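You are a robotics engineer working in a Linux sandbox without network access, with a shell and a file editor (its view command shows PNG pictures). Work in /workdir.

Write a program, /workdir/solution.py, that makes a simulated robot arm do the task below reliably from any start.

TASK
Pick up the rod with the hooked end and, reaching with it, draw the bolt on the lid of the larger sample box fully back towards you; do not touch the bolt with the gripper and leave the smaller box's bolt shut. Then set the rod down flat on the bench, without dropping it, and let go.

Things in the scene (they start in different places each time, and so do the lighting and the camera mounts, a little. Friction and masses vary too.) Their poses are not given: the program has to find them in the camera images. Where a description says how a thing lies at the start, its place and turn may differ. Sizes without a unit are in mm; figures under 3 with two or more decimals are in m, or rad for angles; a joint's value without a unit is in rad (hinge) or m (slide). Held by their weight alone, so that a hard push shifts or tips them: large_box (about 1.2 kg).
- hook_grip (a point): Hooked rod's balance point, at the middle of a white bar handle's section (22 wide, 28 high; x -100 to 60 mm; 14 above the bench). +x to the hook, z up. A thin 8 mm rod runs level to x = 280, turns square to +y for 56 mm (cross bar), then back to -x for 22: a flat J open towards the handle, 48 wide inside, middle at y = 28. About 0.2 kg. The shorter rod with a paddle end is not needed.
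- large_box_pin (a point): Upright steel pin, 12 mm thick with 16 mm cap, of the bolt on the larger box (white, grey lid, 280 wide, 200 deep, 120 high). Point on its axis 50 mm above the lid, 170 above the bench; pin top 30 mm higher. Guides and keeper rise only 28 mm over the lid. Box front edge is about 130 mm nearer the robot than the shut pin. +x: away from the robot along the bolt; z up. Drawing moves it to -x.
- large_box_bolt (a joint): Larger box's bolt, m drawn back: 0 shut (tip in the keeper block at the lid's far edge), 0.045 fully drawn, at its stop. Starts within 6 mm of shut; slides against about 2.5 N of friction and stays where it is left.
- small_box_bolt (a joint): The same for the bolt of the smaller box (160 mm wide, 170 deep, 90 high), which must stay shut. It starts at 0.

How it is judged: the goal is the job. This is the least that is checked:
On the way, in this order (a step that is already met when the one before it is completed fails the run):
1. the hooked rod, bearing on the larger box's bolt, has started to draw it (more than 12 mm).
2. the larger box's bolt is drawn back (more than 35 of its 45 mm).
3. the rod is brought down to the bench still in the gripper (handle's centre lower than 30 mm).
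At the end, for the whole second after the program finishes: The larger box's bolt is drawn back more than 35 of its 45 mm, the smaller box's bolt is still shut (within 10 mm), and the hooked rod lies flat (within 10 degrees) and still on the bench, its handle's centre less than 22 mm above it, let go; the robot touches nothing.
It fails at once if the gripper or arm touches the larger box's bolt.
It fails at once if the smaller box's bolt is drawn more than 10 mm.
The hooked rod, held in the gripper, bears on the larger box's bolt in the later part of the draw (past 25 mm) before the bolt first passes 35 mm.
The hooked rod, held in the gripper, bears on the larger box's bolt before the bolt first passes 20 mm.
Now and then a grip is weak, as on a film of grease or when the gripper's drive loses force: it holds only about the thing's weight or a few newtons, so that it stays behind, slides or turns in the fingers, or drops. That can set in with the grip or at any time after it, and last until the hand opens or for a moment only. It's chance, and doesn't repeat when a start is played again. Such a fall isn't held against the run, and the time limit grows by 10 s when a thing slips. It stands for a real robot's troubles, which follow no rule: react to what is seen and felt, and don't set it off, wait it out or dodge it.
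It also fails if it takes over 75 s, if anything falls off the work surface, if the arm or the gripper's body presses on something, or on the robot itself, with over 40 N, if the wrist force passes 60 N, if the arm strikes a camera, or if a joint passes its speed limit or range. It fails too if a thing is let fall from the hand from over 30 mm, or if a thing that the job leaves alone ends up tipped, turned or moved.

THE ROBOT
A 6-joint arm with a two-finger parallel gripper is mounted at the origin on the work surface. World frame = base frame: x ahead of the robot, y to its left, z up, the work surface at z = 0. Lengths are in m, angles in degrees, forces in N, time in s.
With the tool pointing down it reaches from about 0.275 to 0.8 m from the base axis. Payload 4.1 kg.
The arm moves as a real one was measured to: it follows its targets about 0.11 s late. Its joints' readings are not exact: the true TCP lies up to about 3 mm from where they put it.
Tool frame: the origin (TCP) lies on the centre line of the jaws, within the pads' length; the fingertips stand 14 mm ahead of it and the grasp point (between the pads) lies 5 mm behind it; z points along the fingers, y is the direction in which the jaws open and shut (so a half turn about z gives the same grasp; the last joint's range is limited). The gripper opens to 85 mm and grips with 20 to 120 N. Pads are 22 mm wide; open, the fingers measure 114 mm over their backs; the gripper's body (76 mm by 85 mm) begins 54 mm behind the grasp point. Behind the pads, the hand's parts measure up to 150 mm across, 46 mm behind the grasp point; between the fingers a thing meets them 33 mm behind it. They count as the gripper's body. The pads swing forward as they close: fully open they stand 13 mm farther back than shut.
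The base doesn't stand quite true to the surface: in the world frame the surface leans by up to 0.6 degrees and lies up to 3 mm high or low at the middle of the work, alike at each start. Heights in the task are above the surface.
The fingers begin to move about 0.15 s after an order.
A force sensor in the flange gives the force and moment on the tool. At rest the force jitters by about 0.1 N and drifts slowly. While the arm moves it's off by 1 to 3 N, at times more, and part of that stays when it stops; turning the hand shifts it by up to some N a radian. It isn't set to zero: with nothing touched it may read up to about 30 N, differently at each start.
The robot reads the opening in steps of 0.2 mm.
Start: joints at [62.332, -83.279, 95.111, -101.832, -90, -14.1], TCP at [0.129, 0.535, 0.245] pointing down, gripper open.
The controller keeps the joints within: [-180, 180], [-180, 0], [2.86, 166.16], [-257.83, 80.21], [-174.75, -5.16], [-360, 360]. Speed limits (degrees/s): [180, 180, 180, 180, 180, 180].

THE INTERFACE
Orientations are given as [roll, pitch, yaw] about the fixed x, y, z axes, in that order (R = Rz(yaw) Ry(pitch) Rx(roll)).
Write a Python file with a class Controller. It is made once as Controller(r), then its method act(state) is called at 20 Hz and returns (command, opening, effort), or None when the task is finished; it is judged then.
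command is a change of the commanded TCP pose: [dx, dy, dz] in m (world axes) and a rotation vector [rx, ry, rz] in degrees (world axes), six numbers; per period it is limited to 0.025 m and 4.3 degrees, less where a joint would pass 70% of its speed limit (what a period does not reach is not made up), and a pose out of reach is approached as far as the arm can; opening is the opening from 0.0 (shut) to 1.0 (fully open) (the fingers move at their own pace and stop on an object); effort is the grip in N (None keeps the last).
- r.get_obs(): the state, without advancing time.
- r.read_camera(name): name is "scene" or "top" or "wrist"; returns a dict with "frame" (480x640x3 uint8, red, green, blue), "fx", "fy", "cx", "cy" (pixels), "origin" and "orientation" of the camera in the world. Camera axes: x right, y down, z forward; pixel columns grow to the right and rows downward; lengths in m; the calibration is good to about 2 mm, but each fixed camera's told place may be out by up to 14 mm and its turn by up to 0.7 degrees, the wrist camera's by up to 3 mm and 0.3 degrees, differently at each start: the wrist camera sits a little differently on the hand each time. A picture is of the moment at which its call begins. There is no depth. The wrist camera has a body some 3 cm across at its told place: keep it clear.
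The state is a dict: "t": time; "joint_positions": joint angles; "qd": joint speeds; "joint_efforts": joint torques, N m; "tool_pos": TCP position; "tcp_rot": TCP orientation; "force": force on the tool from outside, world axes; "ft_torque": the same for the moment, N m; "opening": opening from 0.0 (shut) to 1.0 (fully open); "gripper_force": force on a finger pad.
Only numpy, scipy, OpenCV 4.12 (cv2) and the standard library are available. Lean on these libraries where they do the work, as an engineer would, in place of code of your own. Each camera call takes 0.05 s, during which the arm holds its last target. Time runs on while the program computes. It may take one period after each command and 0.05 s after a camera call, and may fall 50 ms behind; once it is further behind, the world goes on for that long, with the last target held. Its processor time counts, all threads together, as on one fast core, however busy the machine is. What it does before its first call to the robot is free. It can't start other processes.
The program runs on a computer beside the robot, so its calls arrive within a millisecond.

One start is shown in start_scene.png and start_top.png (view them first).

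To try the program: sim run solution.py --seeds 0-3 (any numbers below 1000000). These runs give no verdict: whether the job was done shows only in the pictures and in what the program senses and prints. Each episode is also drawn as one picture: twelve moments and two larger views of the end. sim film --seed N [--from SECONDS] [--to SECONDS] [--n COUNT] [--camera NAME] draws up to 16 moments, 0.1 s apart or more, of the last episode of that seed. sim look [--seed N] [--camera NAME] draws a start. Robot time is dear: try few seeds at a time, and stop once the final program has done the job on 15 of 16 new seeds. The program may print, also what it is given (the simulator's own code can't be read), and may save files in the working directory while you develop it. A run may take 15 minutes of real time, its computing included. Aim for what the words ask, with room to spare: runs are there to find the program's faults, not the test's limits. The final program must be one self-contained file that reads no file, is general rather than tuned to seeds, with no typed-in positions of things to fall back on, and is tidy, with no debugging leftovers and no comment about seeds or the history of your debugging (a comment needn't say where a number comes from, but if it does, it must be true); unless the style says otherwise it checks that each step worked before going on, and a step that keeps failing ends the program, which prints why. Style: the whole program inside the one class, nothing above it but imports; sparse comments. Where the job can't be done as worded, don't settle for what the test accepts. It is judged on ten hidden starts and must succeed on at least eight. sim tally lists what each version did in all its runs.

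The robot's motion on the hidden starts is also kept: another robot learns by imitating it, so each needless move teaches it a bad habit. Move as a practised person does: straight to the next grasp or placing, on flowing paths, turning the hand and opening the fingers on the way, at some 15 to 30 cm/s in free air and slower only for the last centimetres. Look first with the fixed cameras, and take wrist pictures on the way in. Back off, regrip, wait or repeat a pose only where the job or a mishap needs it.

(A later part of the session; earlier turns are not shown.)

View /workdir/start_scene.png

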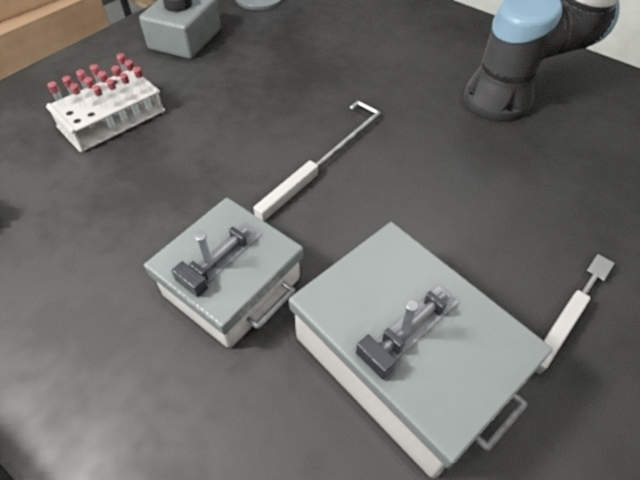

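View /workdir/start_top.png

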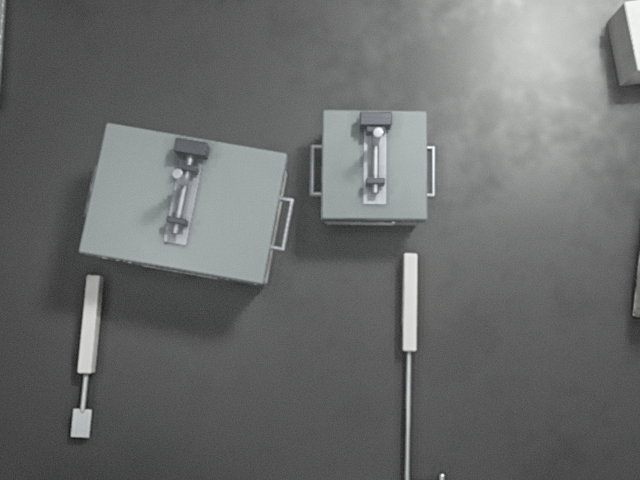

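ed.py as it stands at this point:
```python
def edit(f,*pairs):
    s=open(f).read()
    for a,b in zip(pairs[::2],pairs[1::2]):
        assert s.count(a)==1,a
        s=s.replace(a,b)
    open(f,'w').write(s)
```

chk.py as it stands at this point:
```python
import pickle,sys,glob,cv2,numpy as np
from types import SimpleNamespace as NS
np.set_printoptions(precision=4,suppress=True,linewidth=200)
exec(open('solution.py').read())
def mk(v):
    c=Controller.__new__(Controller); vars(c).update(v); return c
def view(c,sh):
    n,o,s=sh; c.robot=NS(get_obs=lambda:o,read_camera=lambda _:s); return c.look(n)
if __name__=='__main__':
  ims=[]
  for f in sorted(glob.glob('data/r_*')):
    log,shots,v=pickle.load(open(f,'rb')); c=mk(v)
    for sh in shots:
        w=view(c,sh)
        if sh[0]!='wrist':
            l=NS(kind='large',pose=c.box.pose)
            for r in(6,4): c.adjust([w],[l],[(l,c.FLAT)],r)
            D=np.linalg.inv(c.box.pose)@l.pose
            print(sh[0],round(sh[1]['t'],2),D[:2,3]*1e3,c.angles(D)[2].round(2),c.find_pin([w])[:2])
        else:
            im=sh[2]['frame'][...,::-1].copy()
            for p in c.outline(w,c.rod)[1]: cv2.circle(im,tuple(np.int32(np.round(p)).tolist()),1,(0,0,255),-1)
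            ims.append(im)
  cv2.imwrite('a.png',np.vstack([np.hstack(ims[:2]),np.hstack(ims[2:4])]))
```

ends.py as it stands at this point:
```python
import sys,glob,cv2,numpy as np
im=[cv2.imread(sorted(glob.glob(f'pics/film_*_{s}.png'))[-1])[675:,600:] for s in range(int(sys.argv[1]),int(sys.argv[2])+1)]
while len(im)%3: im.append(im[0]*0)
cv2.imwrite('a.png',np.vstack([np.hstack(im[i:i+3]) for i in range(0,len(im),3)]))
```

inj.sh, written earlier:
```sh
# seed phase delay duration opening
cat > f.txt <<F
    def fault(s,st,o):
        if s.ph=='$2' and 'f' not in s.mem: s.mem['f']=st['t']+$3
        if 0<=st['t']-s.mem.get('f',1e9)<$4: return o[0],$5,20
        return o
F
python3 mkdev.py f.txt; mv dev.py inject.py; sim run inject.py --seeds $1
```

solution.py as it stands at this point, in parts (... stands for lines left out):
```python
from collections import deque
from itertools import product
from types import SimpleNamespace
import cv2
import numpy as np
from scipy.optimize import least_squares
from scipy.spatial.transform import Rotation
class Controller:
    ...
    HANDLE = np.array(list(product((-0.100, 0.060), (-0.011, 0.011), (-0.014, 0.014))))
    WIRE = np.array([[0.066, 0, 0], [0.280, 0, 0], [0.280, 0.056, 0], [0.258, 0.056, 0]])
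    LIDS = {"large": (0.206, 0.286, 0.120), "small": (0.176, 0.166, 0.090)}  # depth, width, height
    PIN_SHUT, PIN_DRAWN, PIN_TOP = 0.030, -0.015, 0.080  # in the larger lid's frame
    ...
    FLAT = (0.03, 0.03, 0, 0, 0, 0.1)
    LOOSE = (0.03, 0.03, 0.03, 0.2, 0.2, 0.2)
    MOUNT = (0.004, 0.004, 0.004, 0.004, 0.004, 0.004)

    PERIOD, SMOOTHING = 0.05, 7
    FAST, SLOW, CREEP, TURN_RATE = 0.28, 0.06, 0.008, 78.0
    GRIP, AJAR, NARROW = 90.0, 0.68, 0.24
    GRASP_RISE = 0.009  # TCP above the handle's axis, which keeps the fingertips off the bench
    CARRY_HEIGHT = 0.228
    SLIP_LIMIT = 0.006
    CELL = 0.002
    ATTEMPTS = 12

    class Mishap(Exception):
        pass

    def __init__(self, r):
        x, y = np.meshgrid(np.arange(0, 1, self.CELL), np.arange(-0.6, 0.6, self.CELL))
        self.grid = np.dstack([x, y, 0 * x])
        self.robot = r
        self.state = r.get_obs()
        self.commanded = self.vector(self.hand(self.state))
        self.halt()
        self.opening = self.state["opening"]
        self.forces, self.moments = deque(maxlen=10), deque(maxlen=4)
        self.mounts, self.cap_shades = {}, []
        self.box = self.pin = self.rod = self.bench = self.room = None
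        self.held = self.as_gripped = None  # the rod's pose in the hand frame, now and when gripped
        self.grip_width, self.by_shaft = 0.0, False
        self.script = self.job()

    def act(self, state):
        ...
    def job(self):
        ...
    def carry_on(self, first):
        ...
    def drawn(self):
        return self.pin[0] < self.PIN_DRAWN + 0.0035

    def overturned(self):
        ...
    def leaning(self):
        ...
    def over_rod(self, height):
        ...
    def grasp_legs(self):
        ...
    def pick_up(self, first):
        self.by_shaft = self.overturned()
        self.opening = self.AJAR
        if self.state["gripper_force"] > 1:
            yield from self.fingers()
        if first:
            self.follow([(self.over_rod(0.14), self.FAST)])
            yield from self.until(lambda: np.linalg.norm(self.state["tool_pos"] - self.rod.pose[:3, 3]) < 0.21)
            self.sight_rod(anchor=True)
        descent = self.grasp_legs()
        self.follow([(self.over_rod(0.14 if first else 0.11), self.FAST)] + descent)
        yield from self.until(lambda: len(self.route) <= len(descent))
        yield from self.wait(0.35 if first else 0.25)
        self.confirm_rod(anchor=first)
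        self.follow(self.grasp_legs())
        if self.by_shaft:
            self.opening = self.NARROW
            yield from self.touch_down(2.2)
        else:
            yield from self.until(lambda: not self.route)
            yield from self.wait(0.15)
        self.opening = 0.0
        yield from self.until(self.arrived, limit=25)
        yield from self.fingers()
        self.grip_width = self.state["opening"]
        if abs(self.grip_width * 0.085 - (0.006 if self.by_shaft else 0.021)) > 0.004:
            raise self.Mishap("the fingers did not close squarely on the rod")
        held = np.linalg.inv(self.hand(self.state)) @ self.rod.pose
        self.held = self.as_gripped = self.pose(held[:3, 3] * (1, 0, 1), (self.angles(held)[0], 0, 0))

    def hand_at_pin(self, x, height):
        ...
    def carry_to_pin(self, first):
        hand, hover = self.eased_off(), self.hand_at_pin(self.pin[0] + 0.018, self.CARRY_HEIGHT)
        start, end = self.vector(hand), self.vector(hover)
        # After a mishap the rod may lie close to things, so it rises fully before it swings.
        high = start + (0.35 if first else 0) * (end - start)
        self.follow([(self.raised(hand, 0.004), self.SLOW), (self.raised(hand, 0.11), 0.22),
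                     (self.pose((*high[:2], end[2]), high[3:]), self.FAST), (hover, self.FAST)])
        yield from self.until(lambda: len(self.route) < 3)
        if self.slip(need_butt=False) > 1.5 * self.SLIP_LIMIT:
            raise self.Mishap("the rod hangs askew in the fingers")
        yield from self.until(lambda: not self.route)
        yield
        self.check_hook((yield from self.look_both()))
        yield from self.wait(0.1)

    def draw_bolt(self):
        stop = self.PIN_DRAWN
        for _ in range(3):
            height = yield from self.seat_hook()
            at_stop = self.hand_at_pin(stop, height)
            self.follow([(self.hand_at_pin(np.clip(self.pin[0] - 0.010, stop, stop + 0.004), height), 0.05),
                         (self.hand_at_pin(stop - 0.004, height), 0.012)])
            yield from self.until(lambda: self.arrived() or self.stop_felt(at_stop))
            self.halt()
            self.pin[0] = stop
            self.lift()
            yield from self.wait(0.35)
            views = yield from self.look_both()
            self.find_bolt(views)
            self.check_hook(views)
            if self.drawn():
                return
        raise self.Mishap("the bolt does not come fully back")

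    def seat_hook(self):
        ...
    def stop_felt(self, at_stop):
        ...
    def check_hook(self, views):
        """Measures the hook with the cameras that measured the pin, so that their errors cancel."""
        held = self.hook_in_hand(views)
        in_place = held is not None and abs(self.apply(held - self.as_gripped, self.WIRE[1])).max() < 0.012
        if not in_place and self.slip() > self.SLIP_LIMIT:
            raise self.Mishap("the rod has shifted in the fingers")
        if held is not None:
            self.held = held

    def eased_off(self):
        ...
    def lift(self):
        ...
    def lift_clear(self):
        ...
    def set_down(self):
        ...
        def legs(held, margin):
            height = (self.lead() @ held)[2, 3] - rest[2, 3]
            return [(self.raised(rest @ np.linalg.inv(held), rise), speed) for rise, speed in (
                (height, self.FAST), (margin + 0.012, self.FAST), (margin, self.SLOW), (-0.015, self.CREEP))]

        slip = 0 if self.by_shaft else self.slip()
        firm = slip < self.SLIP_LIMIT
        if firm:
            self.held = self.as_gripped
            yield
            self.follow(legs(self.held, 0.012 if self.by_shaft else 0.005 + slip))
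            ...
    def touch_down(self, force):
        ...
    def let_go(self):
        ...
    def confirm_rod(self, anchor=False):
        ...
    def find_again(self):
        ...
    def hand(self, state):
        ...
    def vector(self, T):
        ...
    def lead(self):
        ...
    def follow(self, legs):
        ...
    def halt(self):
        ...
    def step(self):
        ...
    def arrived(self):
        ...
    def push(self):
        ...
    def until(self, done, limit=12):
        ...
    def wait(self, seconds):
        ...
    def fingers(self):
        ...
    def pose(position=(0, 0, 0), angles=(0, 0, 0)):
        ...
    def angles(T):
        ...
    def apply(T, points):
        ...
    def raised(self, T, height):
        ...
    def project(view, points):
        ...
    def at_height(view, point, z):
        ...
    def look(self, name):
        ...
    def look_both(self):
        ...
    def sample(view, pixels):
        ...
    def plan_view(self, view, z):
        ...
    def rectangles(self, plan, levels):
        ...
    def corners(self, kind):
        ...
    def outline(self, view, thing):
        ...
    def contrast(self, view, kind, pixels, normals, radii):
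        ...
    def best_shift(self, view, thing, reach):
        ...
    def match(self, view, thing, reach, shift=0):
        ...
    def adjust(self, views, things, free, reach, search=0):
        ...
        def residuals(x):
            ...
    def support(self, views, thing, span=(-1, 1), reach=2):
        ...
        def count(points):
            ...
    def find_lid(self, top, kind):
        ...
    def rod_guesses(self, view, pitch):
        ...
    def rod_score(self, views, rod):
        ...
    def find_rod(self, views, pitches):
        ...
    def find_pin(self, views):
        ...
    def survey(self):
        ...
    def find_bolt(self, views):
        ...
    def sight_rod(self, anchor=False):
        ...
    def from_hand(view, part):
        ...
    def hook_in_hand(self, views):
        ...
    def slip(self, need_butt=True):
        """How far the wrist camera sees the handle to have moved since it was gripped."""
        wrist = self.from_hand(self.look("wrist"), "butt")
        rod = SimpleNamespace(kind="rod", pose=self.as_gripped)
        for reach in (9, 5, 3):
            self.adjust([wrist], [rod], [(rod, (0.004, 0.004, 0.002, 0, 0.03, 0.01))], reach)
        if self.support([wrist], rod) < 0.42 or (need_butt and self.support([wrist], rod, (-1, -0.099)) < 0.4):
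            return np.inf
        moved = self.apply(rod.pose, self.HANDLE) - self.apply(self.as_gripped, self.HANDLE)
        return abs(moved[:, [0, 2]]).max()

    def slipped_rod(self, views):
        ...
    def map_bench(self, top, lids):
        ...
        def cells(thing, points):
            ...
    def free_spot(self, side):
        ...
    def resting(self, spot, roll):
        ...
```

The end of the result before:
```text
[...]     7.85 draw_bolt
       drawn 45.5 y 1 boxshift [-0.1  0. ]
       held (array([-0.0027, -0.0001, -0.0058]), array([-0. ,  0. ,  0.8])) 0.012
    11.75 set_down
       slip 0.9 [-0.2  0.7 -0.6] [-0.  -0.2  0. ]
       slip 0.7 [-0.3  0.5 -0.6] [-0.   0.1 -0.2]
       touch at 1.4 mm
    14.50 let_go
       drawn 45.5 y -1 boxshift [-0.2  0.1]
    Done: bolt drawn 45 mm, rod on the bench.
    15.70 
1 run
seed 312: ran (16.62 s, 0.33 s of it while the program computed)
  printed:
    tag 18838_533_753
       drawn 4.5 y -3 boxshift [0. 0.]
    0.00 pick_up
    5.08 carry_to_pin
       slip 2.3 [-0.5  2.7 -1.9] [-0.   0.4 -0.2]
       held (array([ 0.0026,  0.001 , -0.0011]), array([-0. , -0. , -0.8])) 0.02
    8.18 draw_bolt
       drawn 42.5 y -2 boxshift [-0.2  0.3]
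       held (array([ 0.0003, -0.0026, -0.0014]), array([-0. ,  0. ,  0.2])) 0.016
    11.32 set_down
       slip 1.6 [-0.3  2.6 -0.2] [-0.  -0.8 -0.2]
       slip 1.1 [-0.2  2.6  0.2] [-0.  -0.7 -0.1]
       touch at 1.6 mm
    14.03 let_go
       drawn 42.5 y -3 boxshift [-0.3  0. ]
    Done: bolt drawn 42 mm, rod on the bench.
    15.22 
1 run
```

```bash
cd /workdir; cp solution.py v3.bak; python3 - <<'E'
from ed import edit
edit('solution.py','''        for reach in (9, 5, 3):
''','''        sideways = (SimpleNamespace(kind="rod", pose=self.pose((0, y, 0)) @ self.as_gripped)
                    for y in np.linspace(-0.006, 0.006, 7))
        rod = max(sideways, key=lambda guess: self.support([wrist], guess, reach=5))
        for reach in (9, 5, 3):
''','''        rod = SimpleNamespace(kind="rod", pose=self.as_gripped)
''','','SLIP_LIMIT = 0.006','SLIP_LIMIT = 0.008','> 1.5 * self.SLIP_LIMIT','> self.SLIP_LIMIT','0.005 + slip))','0.005 + 0.7 * slip))',
'''        return self.pin[0] < self.PIN_DRAWN + 0.0035
''','''        """The cameras can misread the pin by a few mm, so they get more leeway once the stop was felt."""
        return self.pin[0] < self.PIN_DRAWN + (0.006 if self.met_stop else 0.0035)
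''','''self.stop_felt(at_stop))
''','''self.stop_felt(at_stop))
            self.met_stop = not self.arrived()
''','self.grip_width, self.by_shaft = 0.0, False','self.grip_width = 0.0\n        self.by_shaft = self.met_stop = False')
from chk import *
import time
D=[]
for f in sorted(glob.glob('data/r_*')):
    if any(k in f for k in('313_502','264_751','104_290','400_389','327_746')): continue
    log,shots,v=pickle.load(open(f,'rb'))
    if v.get('as_gripped') is not None: D+=[(f,s,v['as_gripped']) for s in shots if s[0]=='wrist' and .22<s[1]['opening']<.246 and s[1]['gripper_force']>50]
c=mk({'mounts':{}})
def slip(s,G,**k): view(c,s); c.as_gripped=G; return round(float(c.slip(**k)*1e3),1)
t=time.process_time(); print(len(D),sorted((slip(s,G),f[13:-4]) for f,s,G in D)[-16:],(time.process_time()-t)/len(D))
print('droop',[min(slip(s,c.pose(angles=(0,a,0))@G,need_butt=False) for f,s,G in D[::4]) for a in(-25,-15,-10)])
print('tilt up',[min(slip(s,c.pose(angles=(0,a,0))@G) for f,s,G in D[::4]) for a in(20,10)])
print('slide',[min(slip(s,c.pose((a,0,0))@G) for f,s,G in D[::4]) for a in(-.012,.012,.03)])
E
python3 -m pyflakes solution.py; awk 'length>120' solution.py
```

```text
81 [(3.3, '416_1258'), (3.7, '792_971'), (4.1, '901_909'), (4.5, '417_266'), (4.6, '901_909'), (5.4, '639_1429'), (5.6, '184_1295'), (5.7, '184_1295'), (5.9, '184_1295'), (6.0, '639_1429'), (8.2, '452_693'), (inf, '452_693'), (inf, '452_693'), (inf, '452_693'), (inf, '452_693'), (inf, '452_693')] 0.01626493530864197
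droop [18.7, 13.3, 6.8]
tilt up [4.0, 13.6]
slide [inf, inf, 4.8]
```

```bash
cd /workdir; sim run solution.py --seeds 400-407 | grep -v -e 'drawn, pic' -e printed; python3 ends.py 400 407
```

View /workdir/a.png

```text
seed 400: ran (17.59 s, 0.34 s of it while the program computed)
  peaks (forces smoothed over 0.04 s; joint_speed as a share of its limit): {'wrist_N': 7.16, 'joint_speed': 0.46}
    Done: bolt drawn 44 mm, rod on the bench.
seed 401: ran (17.49 s, 0.34 s of it while the program computed)
  peaks (forces smoothed over 0.04 s; joint_speed as a share of its limit): {'wrist_N': 6.22, 'joint_speed': 0.44}
    Done: bolt drawn 45 mm, rod on the bench.
seed 402: ran (24.6 s, 0.3 s of it while the program computed)
  peaks (forces smoothed over 0.04 s; joint_speed as a share of its limit): {'wrist_N': 10.48, 'joint_speed': 0.47}
    At 5.4 s: the rod hangs askew in the fingers.
    Done: bolt drawn 44 mm, rod on the bench.
seed 403: ran (17.11 s, 0.36 s of it while the program computed)
  peaks (forces smoothed over 0.04 s; joint_speed as a share of its limit): {'wrist_N': 7.32, 'joint_speed': 0.44}
    Done: bolt drawn 43 mm, rod on the bench.
seed 404: ran (19.3 s, 0.3 s of it while the program computed)
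  peaks (forces smoothed over 0.04 s; joint_speed as a share of its limit): {'wrist_N': 7.48, 'joint_speed': 0.38}
    At 5.2 s: the rod slipped out of the fingers.
    Done: bolt drawn 44 mm, rod on the bench.
seed 405: ran (17.19 s, 0.54 s of it while the program computed)
  peaks (forces smoothed over 0.04 s; joint_speed as a share of its limit): {'wrist_N': 7.12, 'joint_speed': 0.44}
    Done: bolt drawn 45 mm, rod on the bench.
seed 406: ran (17.47 s, 0.37 s of it while the program computed)
  peaks (forces smoothed over 0.04 s; joint_speed as a share of its limit): {'wrist_N': 6.41, 'joint_speed': 0.43}
    Done: bolt drawn 44 mm, rod on the bench.
seed 407: ran (16.9 s, 0.35 s of it while the program computed)
  peaks (forces smoothed over 0.04 s; joint_speed as a share of its limit): {'wrist_N': 7.43, 'joint_speed': 0.45}
    Done: bolt drawn 43 mm, rod on the bench.
8 run
```

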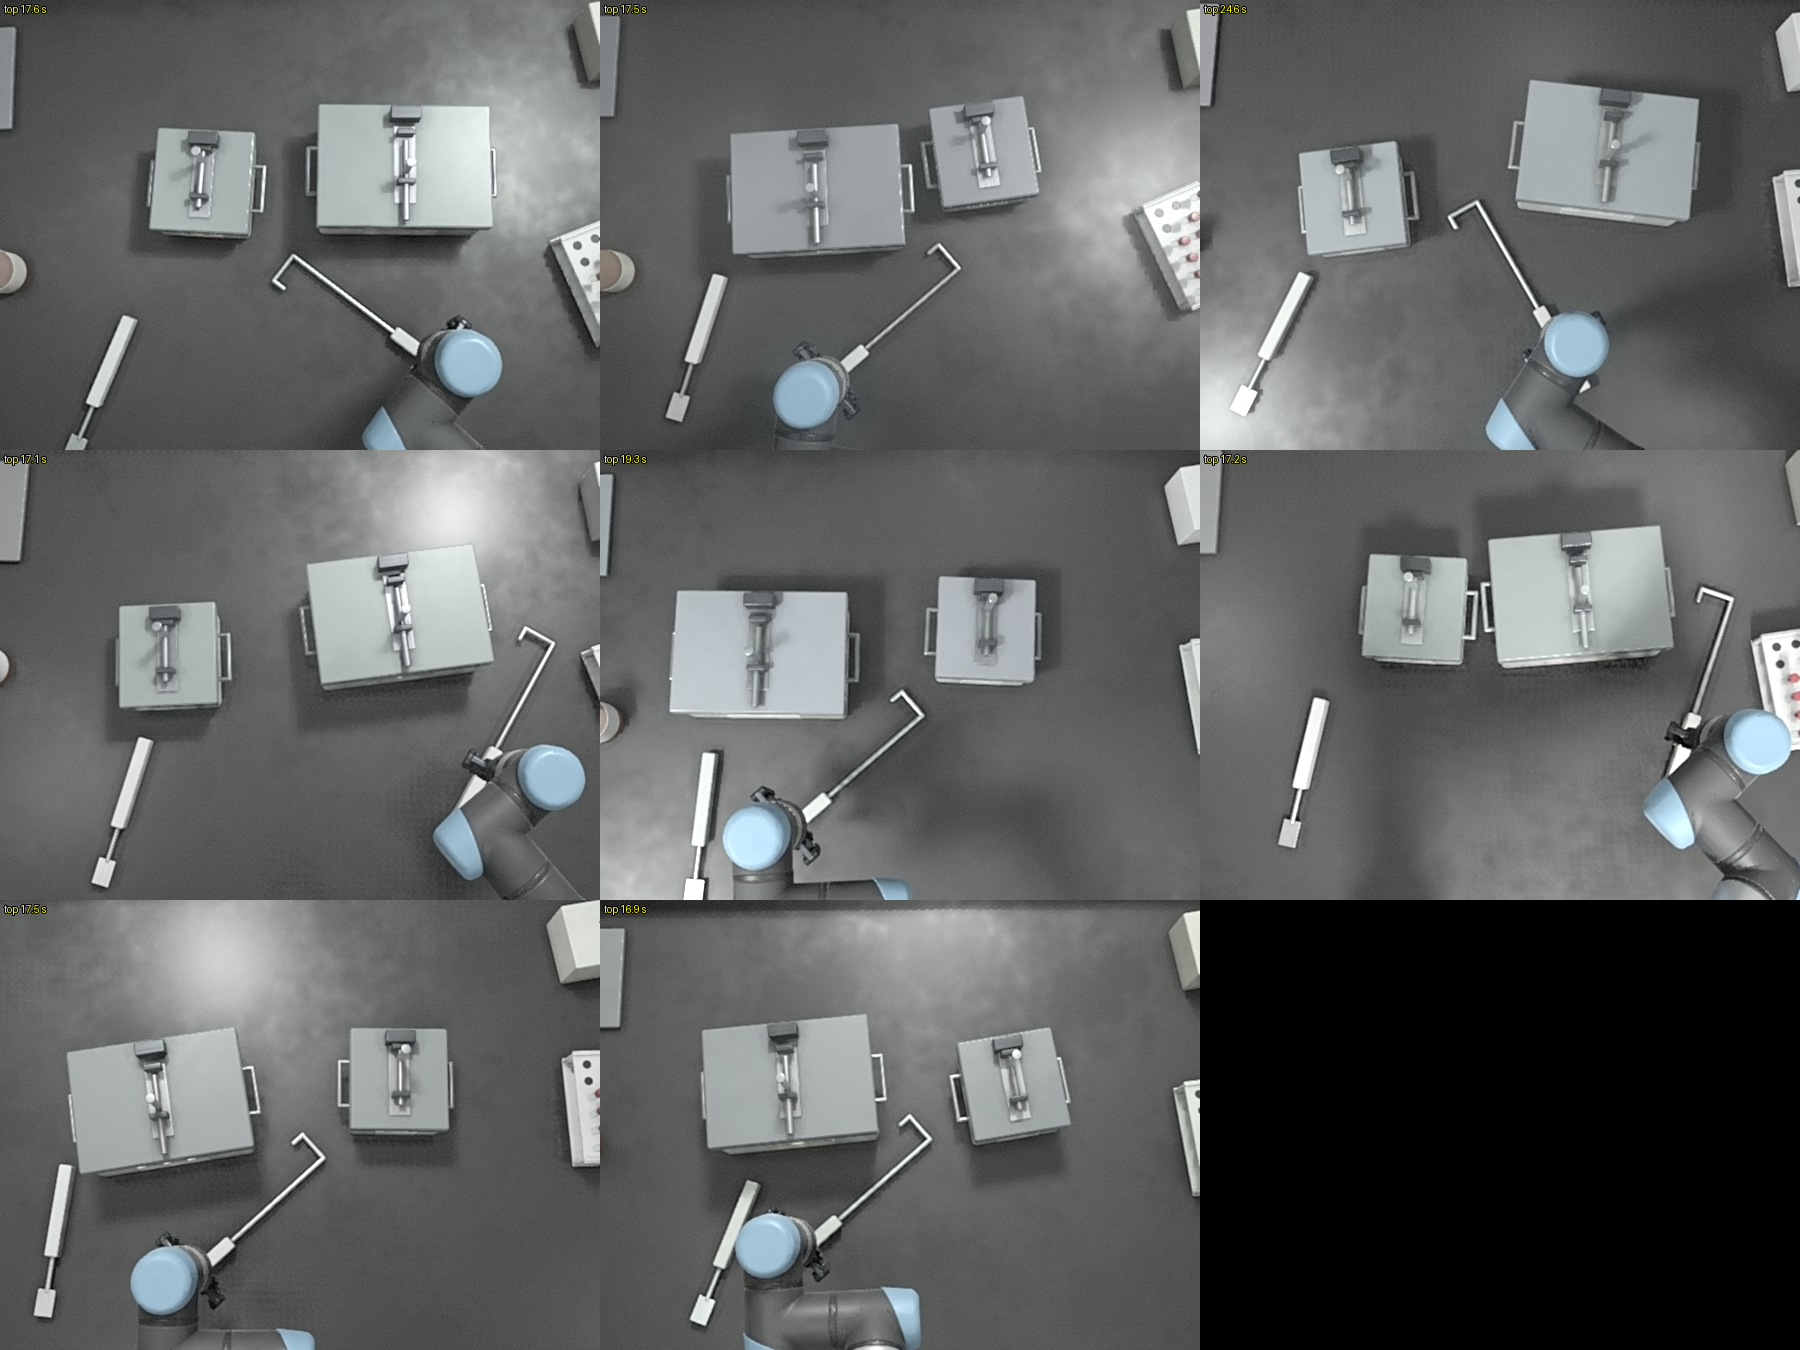

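```bash
cd /workdir; python3 - <<'E'
from ed import edit
edit('solution.py','''            raise self.Mishap("the rod hangs askew in the fingers")
''','''            yield from self.wait(0.15)  # near the bench, the rod's own shadow can spoil one picture
            if self.slip(need_butt=False) > self.SLIP_LIMIT:
                raise self.Mishap("the rod hangs askew in the fingers")
''')
E
python3 -m pyflakes solution.py; python3 mkdev.py; sim run dev.py --seeds 402 | grep -e seed -e slip -e 'At ' -e Done
```

```text
seed 402: ran (16.97 s, 0.33 s of it while the program computed)
       slip 6.1 [0.1 1.  3.2] [-0.  -2.8 -0. ]
       slip 1.6 [-0.3  1.1  0.6] [-0.  -0.9 -0.2]
       slip 2.7 [-0.   1.1  1.3] [-0.  -1.3 -0.1]
    Done: bolt drawn 44 mm, rod on the bench.
seed 402 drawn, picture: /workdir/pics/film_91_402.png
```

```bash
cd /workdir; sed -i "s/# near the bench, the rod's own shadow can spoil one picture/# a shadow can spoil a single picture/" solution.py; md5sum solution.py; sim run solution.py --seeds 500-507 | grep -v -e 'drawn, pic' -e printed; python3 ends.py 500 507; cp a.png b.png; sim run solution.py --seeds 508-515 | grep -v -e 'drawn, pic' -e printed; python3 ends.py 508 515
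```

View /workdir/b.png

View /workdir/a.png

```text
b390a4933fecc36f7ded809105b267af  solution.py
seed 500: ran (16.34 s, 0.39 s of it while the program computed)
  peaks (forces smoothed over 0.04 s; joint_speed as a share of its limit): {'wrist_N': 7.51, 'joint_speed': 0.43}
    Done: bolt drawn 44 mm, rod on the bench.
seed 501: ran (17.76 s, 0.51 s of it while the program computed)
  peaks (forces smoothed over 0.04 s; joint_speed as a share of its limit): {'wrist_N': 7.54, 'joint_speed': 0.53}
    Done: bolt drawn 45 mm, rod on the bench.
seed 502: ran (17.79 s, 0.34 s of it while the program computed)
  peaks (forces smoothed over 0.04 s; joint_speed as a share of its limit): {'wrist_N': 9.63, 'joint_speed': 0.44}
    Done: bolt drawn 44 mm, rod on the bench.
seed 503: ran (16.79 s, 0.34 s of it while the program computed)
  peaks (forces smoothed over 0.04 s; joint_speed as a share of its limit): {'wrist_N': 6.94, 'joint_speed': 0.45}
    Done: bolt drawn 44 mm, rod on the bench.
seed 504: ran (16.44 s, 0.39 s of it while the program computed)
  peaks (forces smoothed over 0.04 s; joint_speed as a share of its limit): {'wrist_N': 7.75, 'joint_speed': 0.42}
    Done: bolt drawn 44 mm, rod on the bench.
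seed 505: ran (17.61 s, 0.51 s of it while the program computed)
  peaks (forces smoothed over 0.04 s; joint_speed as a share of its limit): {'wrist_N': 12.99, 'joint_speed': 0.44}
    Done: bolt drawn 43 mm, rod on the bench.
seed 506: ran (17.12 s, 0.47 s of it while the program computed)
  peaks (forces smoothed over 0.04 s; joint_speed as a share of its limit): {'wrist_N': 6.31, 'joint_speed': 0.43}
    Done: bolt drawn 45 mm, rod on the bench.
seed 507: ran (16.82 s, 0.33 s of it while the program computed)
  peaks (forces smoothed over 0.04 s; joint_speed as a share of its limit): {'wrist_N': 6.85, 'joint_speed': 0.36}
    Done: bolt drawn 43 mm, rod on the bench.
8 run
seed 508: ran (17.12 s, 0.37 s of it while the program computed)
  peaks (forces smoothed over 0.04 s; joint_speed as a share of its limit): {'wrist_N': 7.23, 'joint_speed': 0.43}
    Done: bolt drawn 43 mm, rod on the bench.
seed 509: ran (17.3 s, 0.35 s of it while the program computed)
  peaks (forces smoothed over 0.04 s; joint_speed as a share of its limit): {'wrist_N': 7.31, 'joint_speed': 0.43}
    Done: bolt drawn 43 mm, rod on the bench.
seed 510: ran (16.06 s, 0.36 s of it while the program computed)
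  peaks (forces smoothed over 0.04 s; joint_speed as a share of its limit): {'wrist_N': 13.48, 'joint_speed': 0.37}
    Done: bolt drawn 45 mm, rod on the bench.
seed 511: ran (17.89 s, 0.49 s of it while the program computed)
  peaks (forces smoothed over 0.04 s; joint_speed as a share of its limit): {'wrist_N': 7.24, 'joint_speed': 0.53}
    Done: bolt drawn 45 mm, rod on the bench.
seed 512: ran (19.28 s, 0.33 s of it while the program computed)
  peaks (forces smoothed over 0.04 s; joint_speed as a share of its limit): {'wrist_N': 6.76, 'joint_speed': 0.33}
    At 5.6 s: the rod slipped out of the fingers.
    Done: bolt drawn 44 mm, rod on the bench.
seed 513: ran (17.07 s, 0.28 s of it while the program computed)
  peaks (forces smoothed over 0.04 s; joint_speed as a share of its limit): {'wrist_N': 7.84, 'joint_speed': 0.41}
    Done: bolt drawn 44 mm, rod on the bench.
seed 514: ran (16.83 s, 0.38 s of it while the program computed)
  peaks (forces smoothed over 0.04 s; joint_speed as a share of its limit): {'wrist_N': 5.88, 'joint_speed': 0.35}
    Done: bolt drawn 44 mm, rod on the bench.
seed 515: ran (17.25 s, 0.35 s of it while the program computed)
  peaks (forces smoothed over 0.04 s; joint_speed as a share of its limit): {'wrist_N': 7.45, 'joint_speed': 0.41}
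    Done: bolt drawn 45 mm, rod on the bench.
8 run
```

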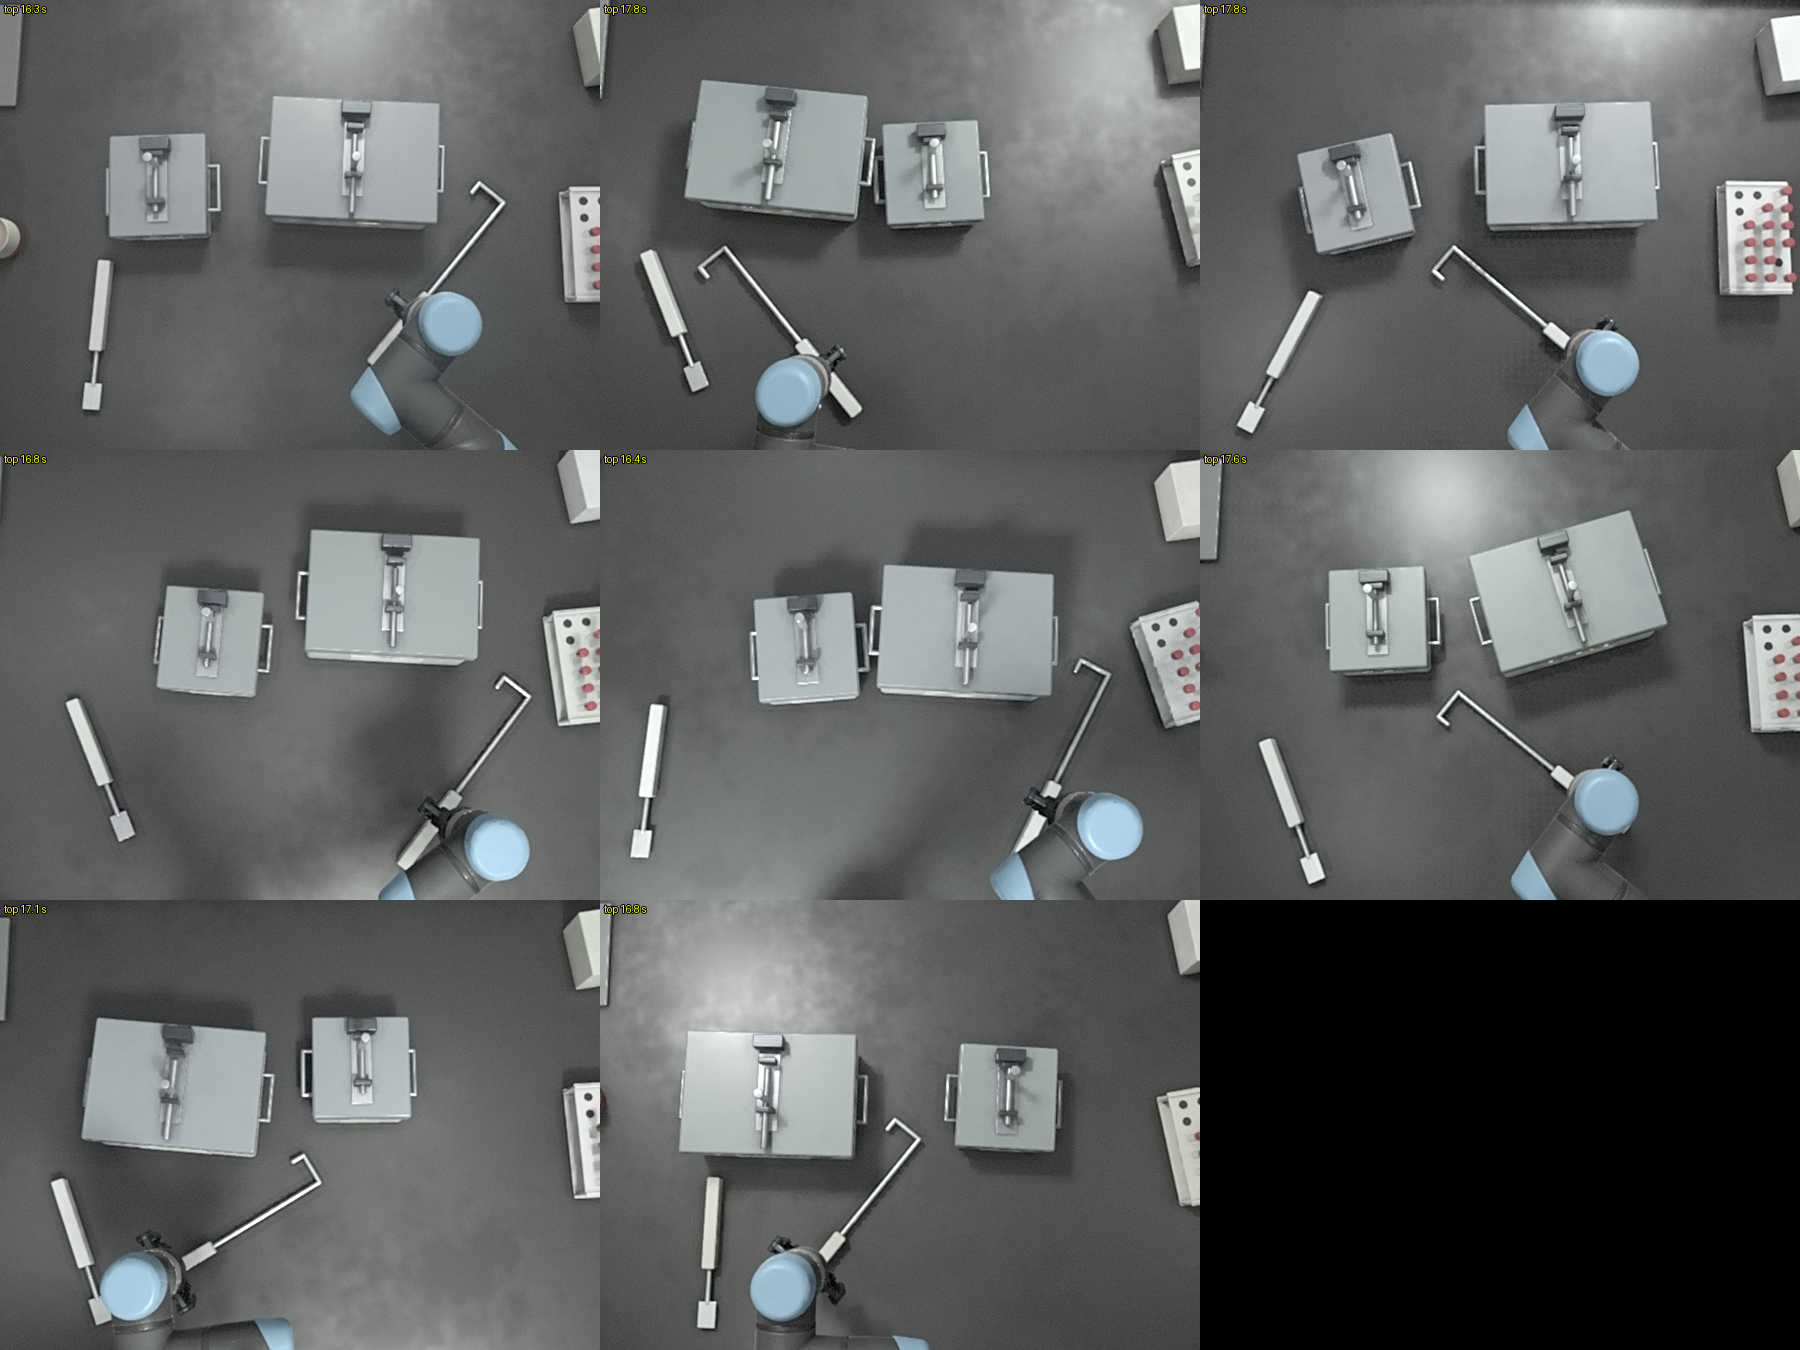

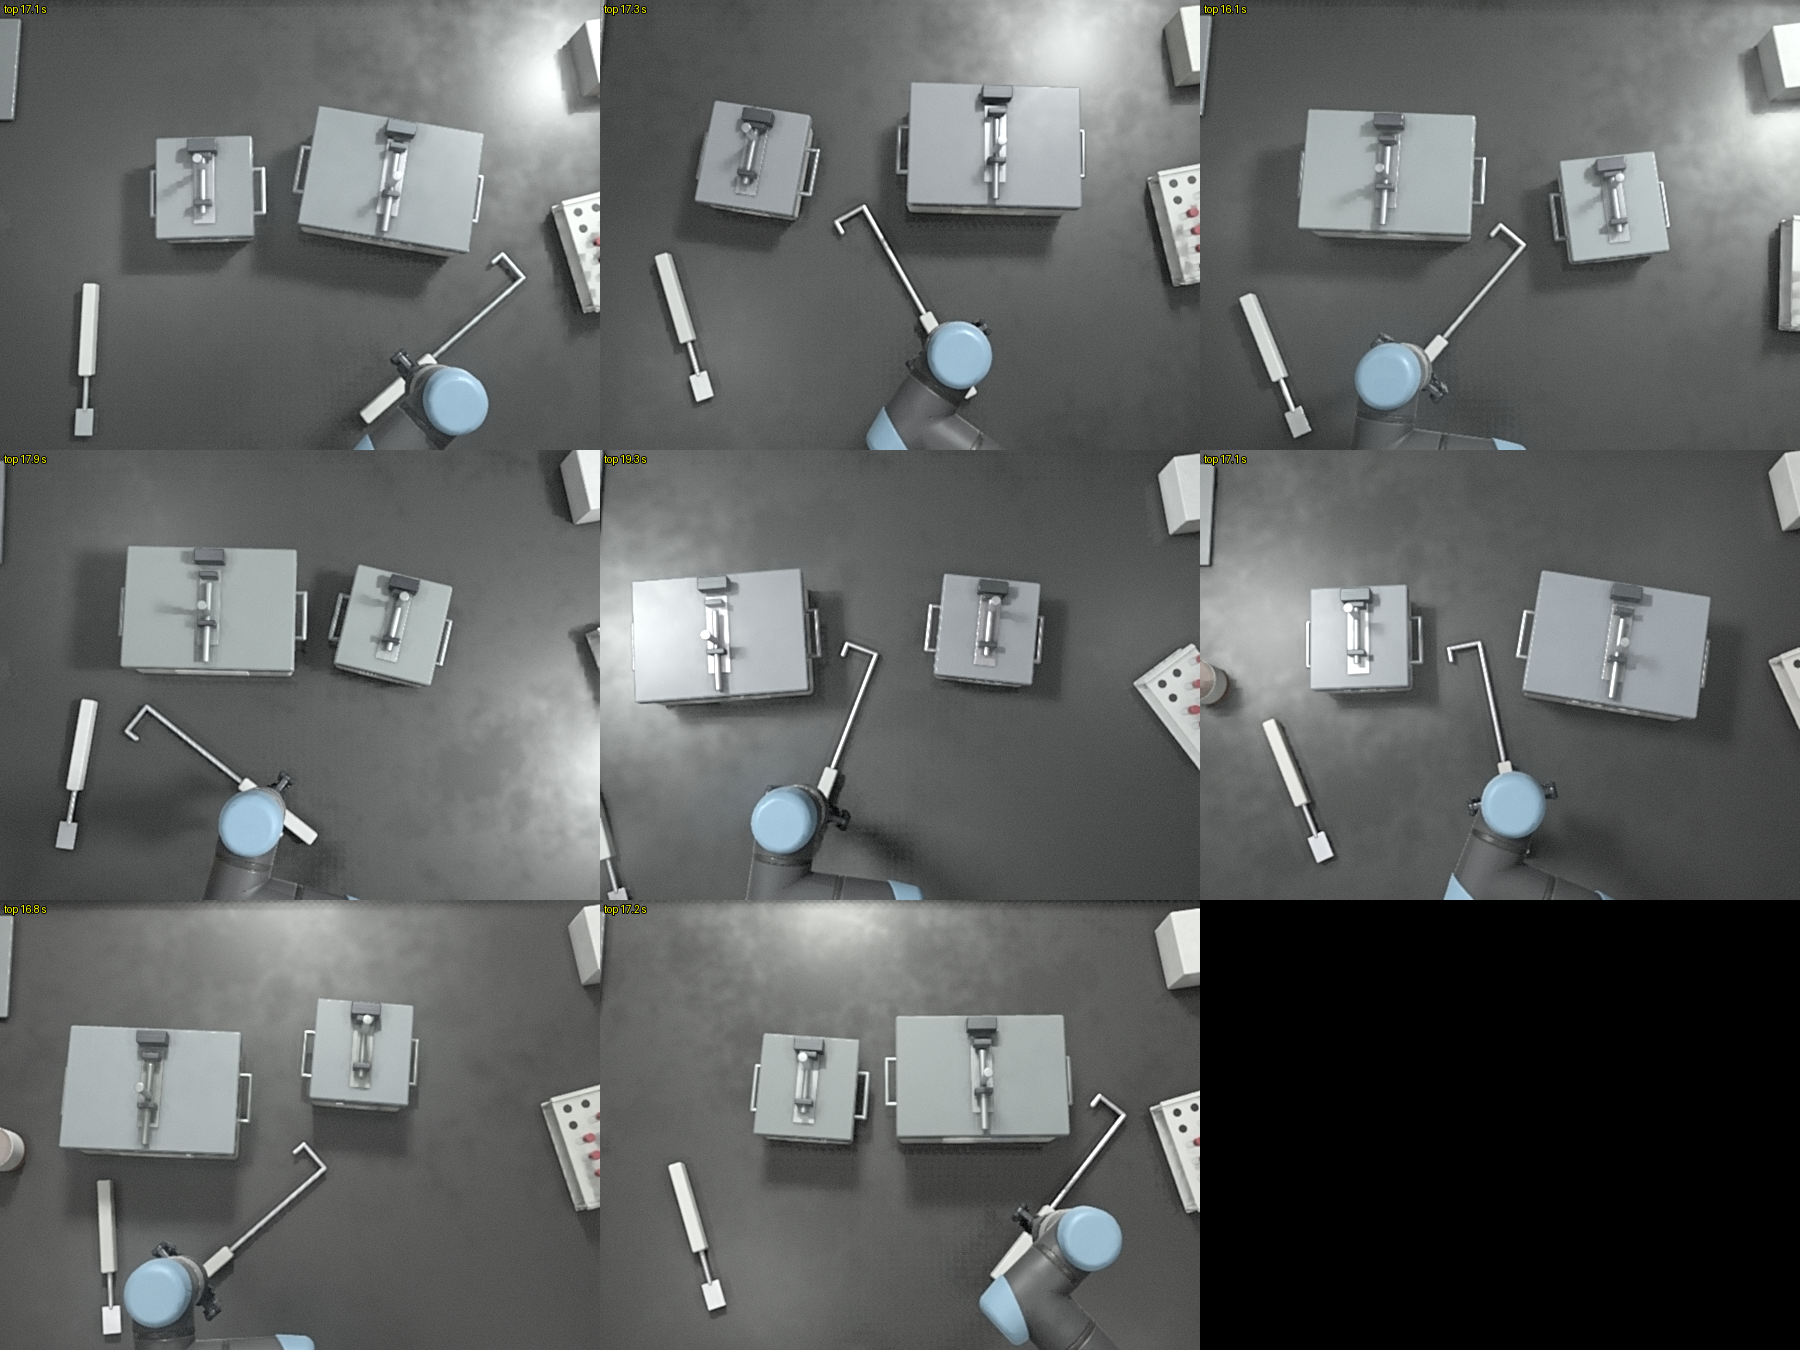

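```bash
cd /workdir; md5sum solution.py; python3 -m pyflakes solution.py; grep -nE '^[^ ]|open\(|seed|pickle|print\(' solution.py; mkdir -p dev; mv *.bak f.txt a.png b*.png chk.py dev.py ed.py ends.py grab.py inj.sh inject.py mkdev.py mont.py off.py peaks.py pins.py reg.py show.py stress.py t.py z.py data dev/; rm -rf __pycache__; ls; sim tally | cut -c1-170
```

```text
b390a4933fecc36f7ded809105b267af  solution.py
1:from collections import deque
2:from itertools import product
3:from types import SimpleNamespace
5:import cv2
6:import numpy as np
7:from scipy.optimize import least_squares
8:from scipy.spatial.transform import Rotation
11:class Controller:
71:            print(f"Giving up: {reason}.")
84:                    print(f"Done: bolt drawn {1000 * (self.PIN_SHUT - self.pin[0]):.0f} mm, rod on the bench.")
87:                print(f"At {self.state['t']:.1f} s: {reason}.")
294:            print(f"At {self.state['t']:.1f} s: the rod may have shifted; lowering it with care.")
dev
pics
solution.py
start_scene.png
start_top.png
versions 1-18: 31 runs
version 19, dev.py: 6 runs, on seeds 20-25; peak wrist force 10 N, highest fall 0 mm, largest shift of a thing to be left alone 0 mm
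version 20, inject.py: 1 runs, on seeds 22; peak wrist force 13 N, highest fall 0 mm, largest shift of a thing to be left alone 0 mm
version 21, inject.py: 1 runs, on seeds 21; peak wrist force 23 N, highest fall 15 mm, largest shift of a thing to be left alone 0 mm
version 22, dev.py: 4 runs, on seeds 30-33; peak wrist force 8 N, highest fall 0 mm, largest shift of a thing to be left alone 0 mm
version 23, solution.py: 8 runs, on seeds 100-107; peak wrist force 12 N, highest fall 0 mm, largest shift of a thing to be left alone 0 mm
version 24, solution.py: 9 runs, on seeds 106,200-207; peak wrist force 12 N, highest fall 0 mm, largest shift of a thing to be left alone 0 mm
version 25, dev.py: 1 runs, on seeds 205; peak wrist force 16 N, highest fall 0 mm, largest shift of a thing to be left alone 0 mm
version 26, dev.py: 5 runs, on seeds 205,305,307,311-312; peak wrist force 9 N, highest fall 0 mm, largest shift of a thing to be left alone 0 mm
version 27, solution.py: 16 runs, on seeds 300-315; peak wrist force 17 N, highest fall 2 mm, largest shift of a thing to be left alone 0 mm
version 28, solution.py: 8 runs, on seeds 400-407; peak wrist force 10 N, highest fall 0 mm, largest shift of a thing to be left alone 0 mm
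version 29, dev.py: 1 runs, on seeds 402; peak wrist force 6 N, highest fall 0 mm, largest shift of a thing to be left alone 0 mm
version 30, solution.py as it stands: 16 runs, on seeds 500-515; peak wrist force 14 N, highest fall 2 mm, largest shift of a thing to be left alone 0 mm
```

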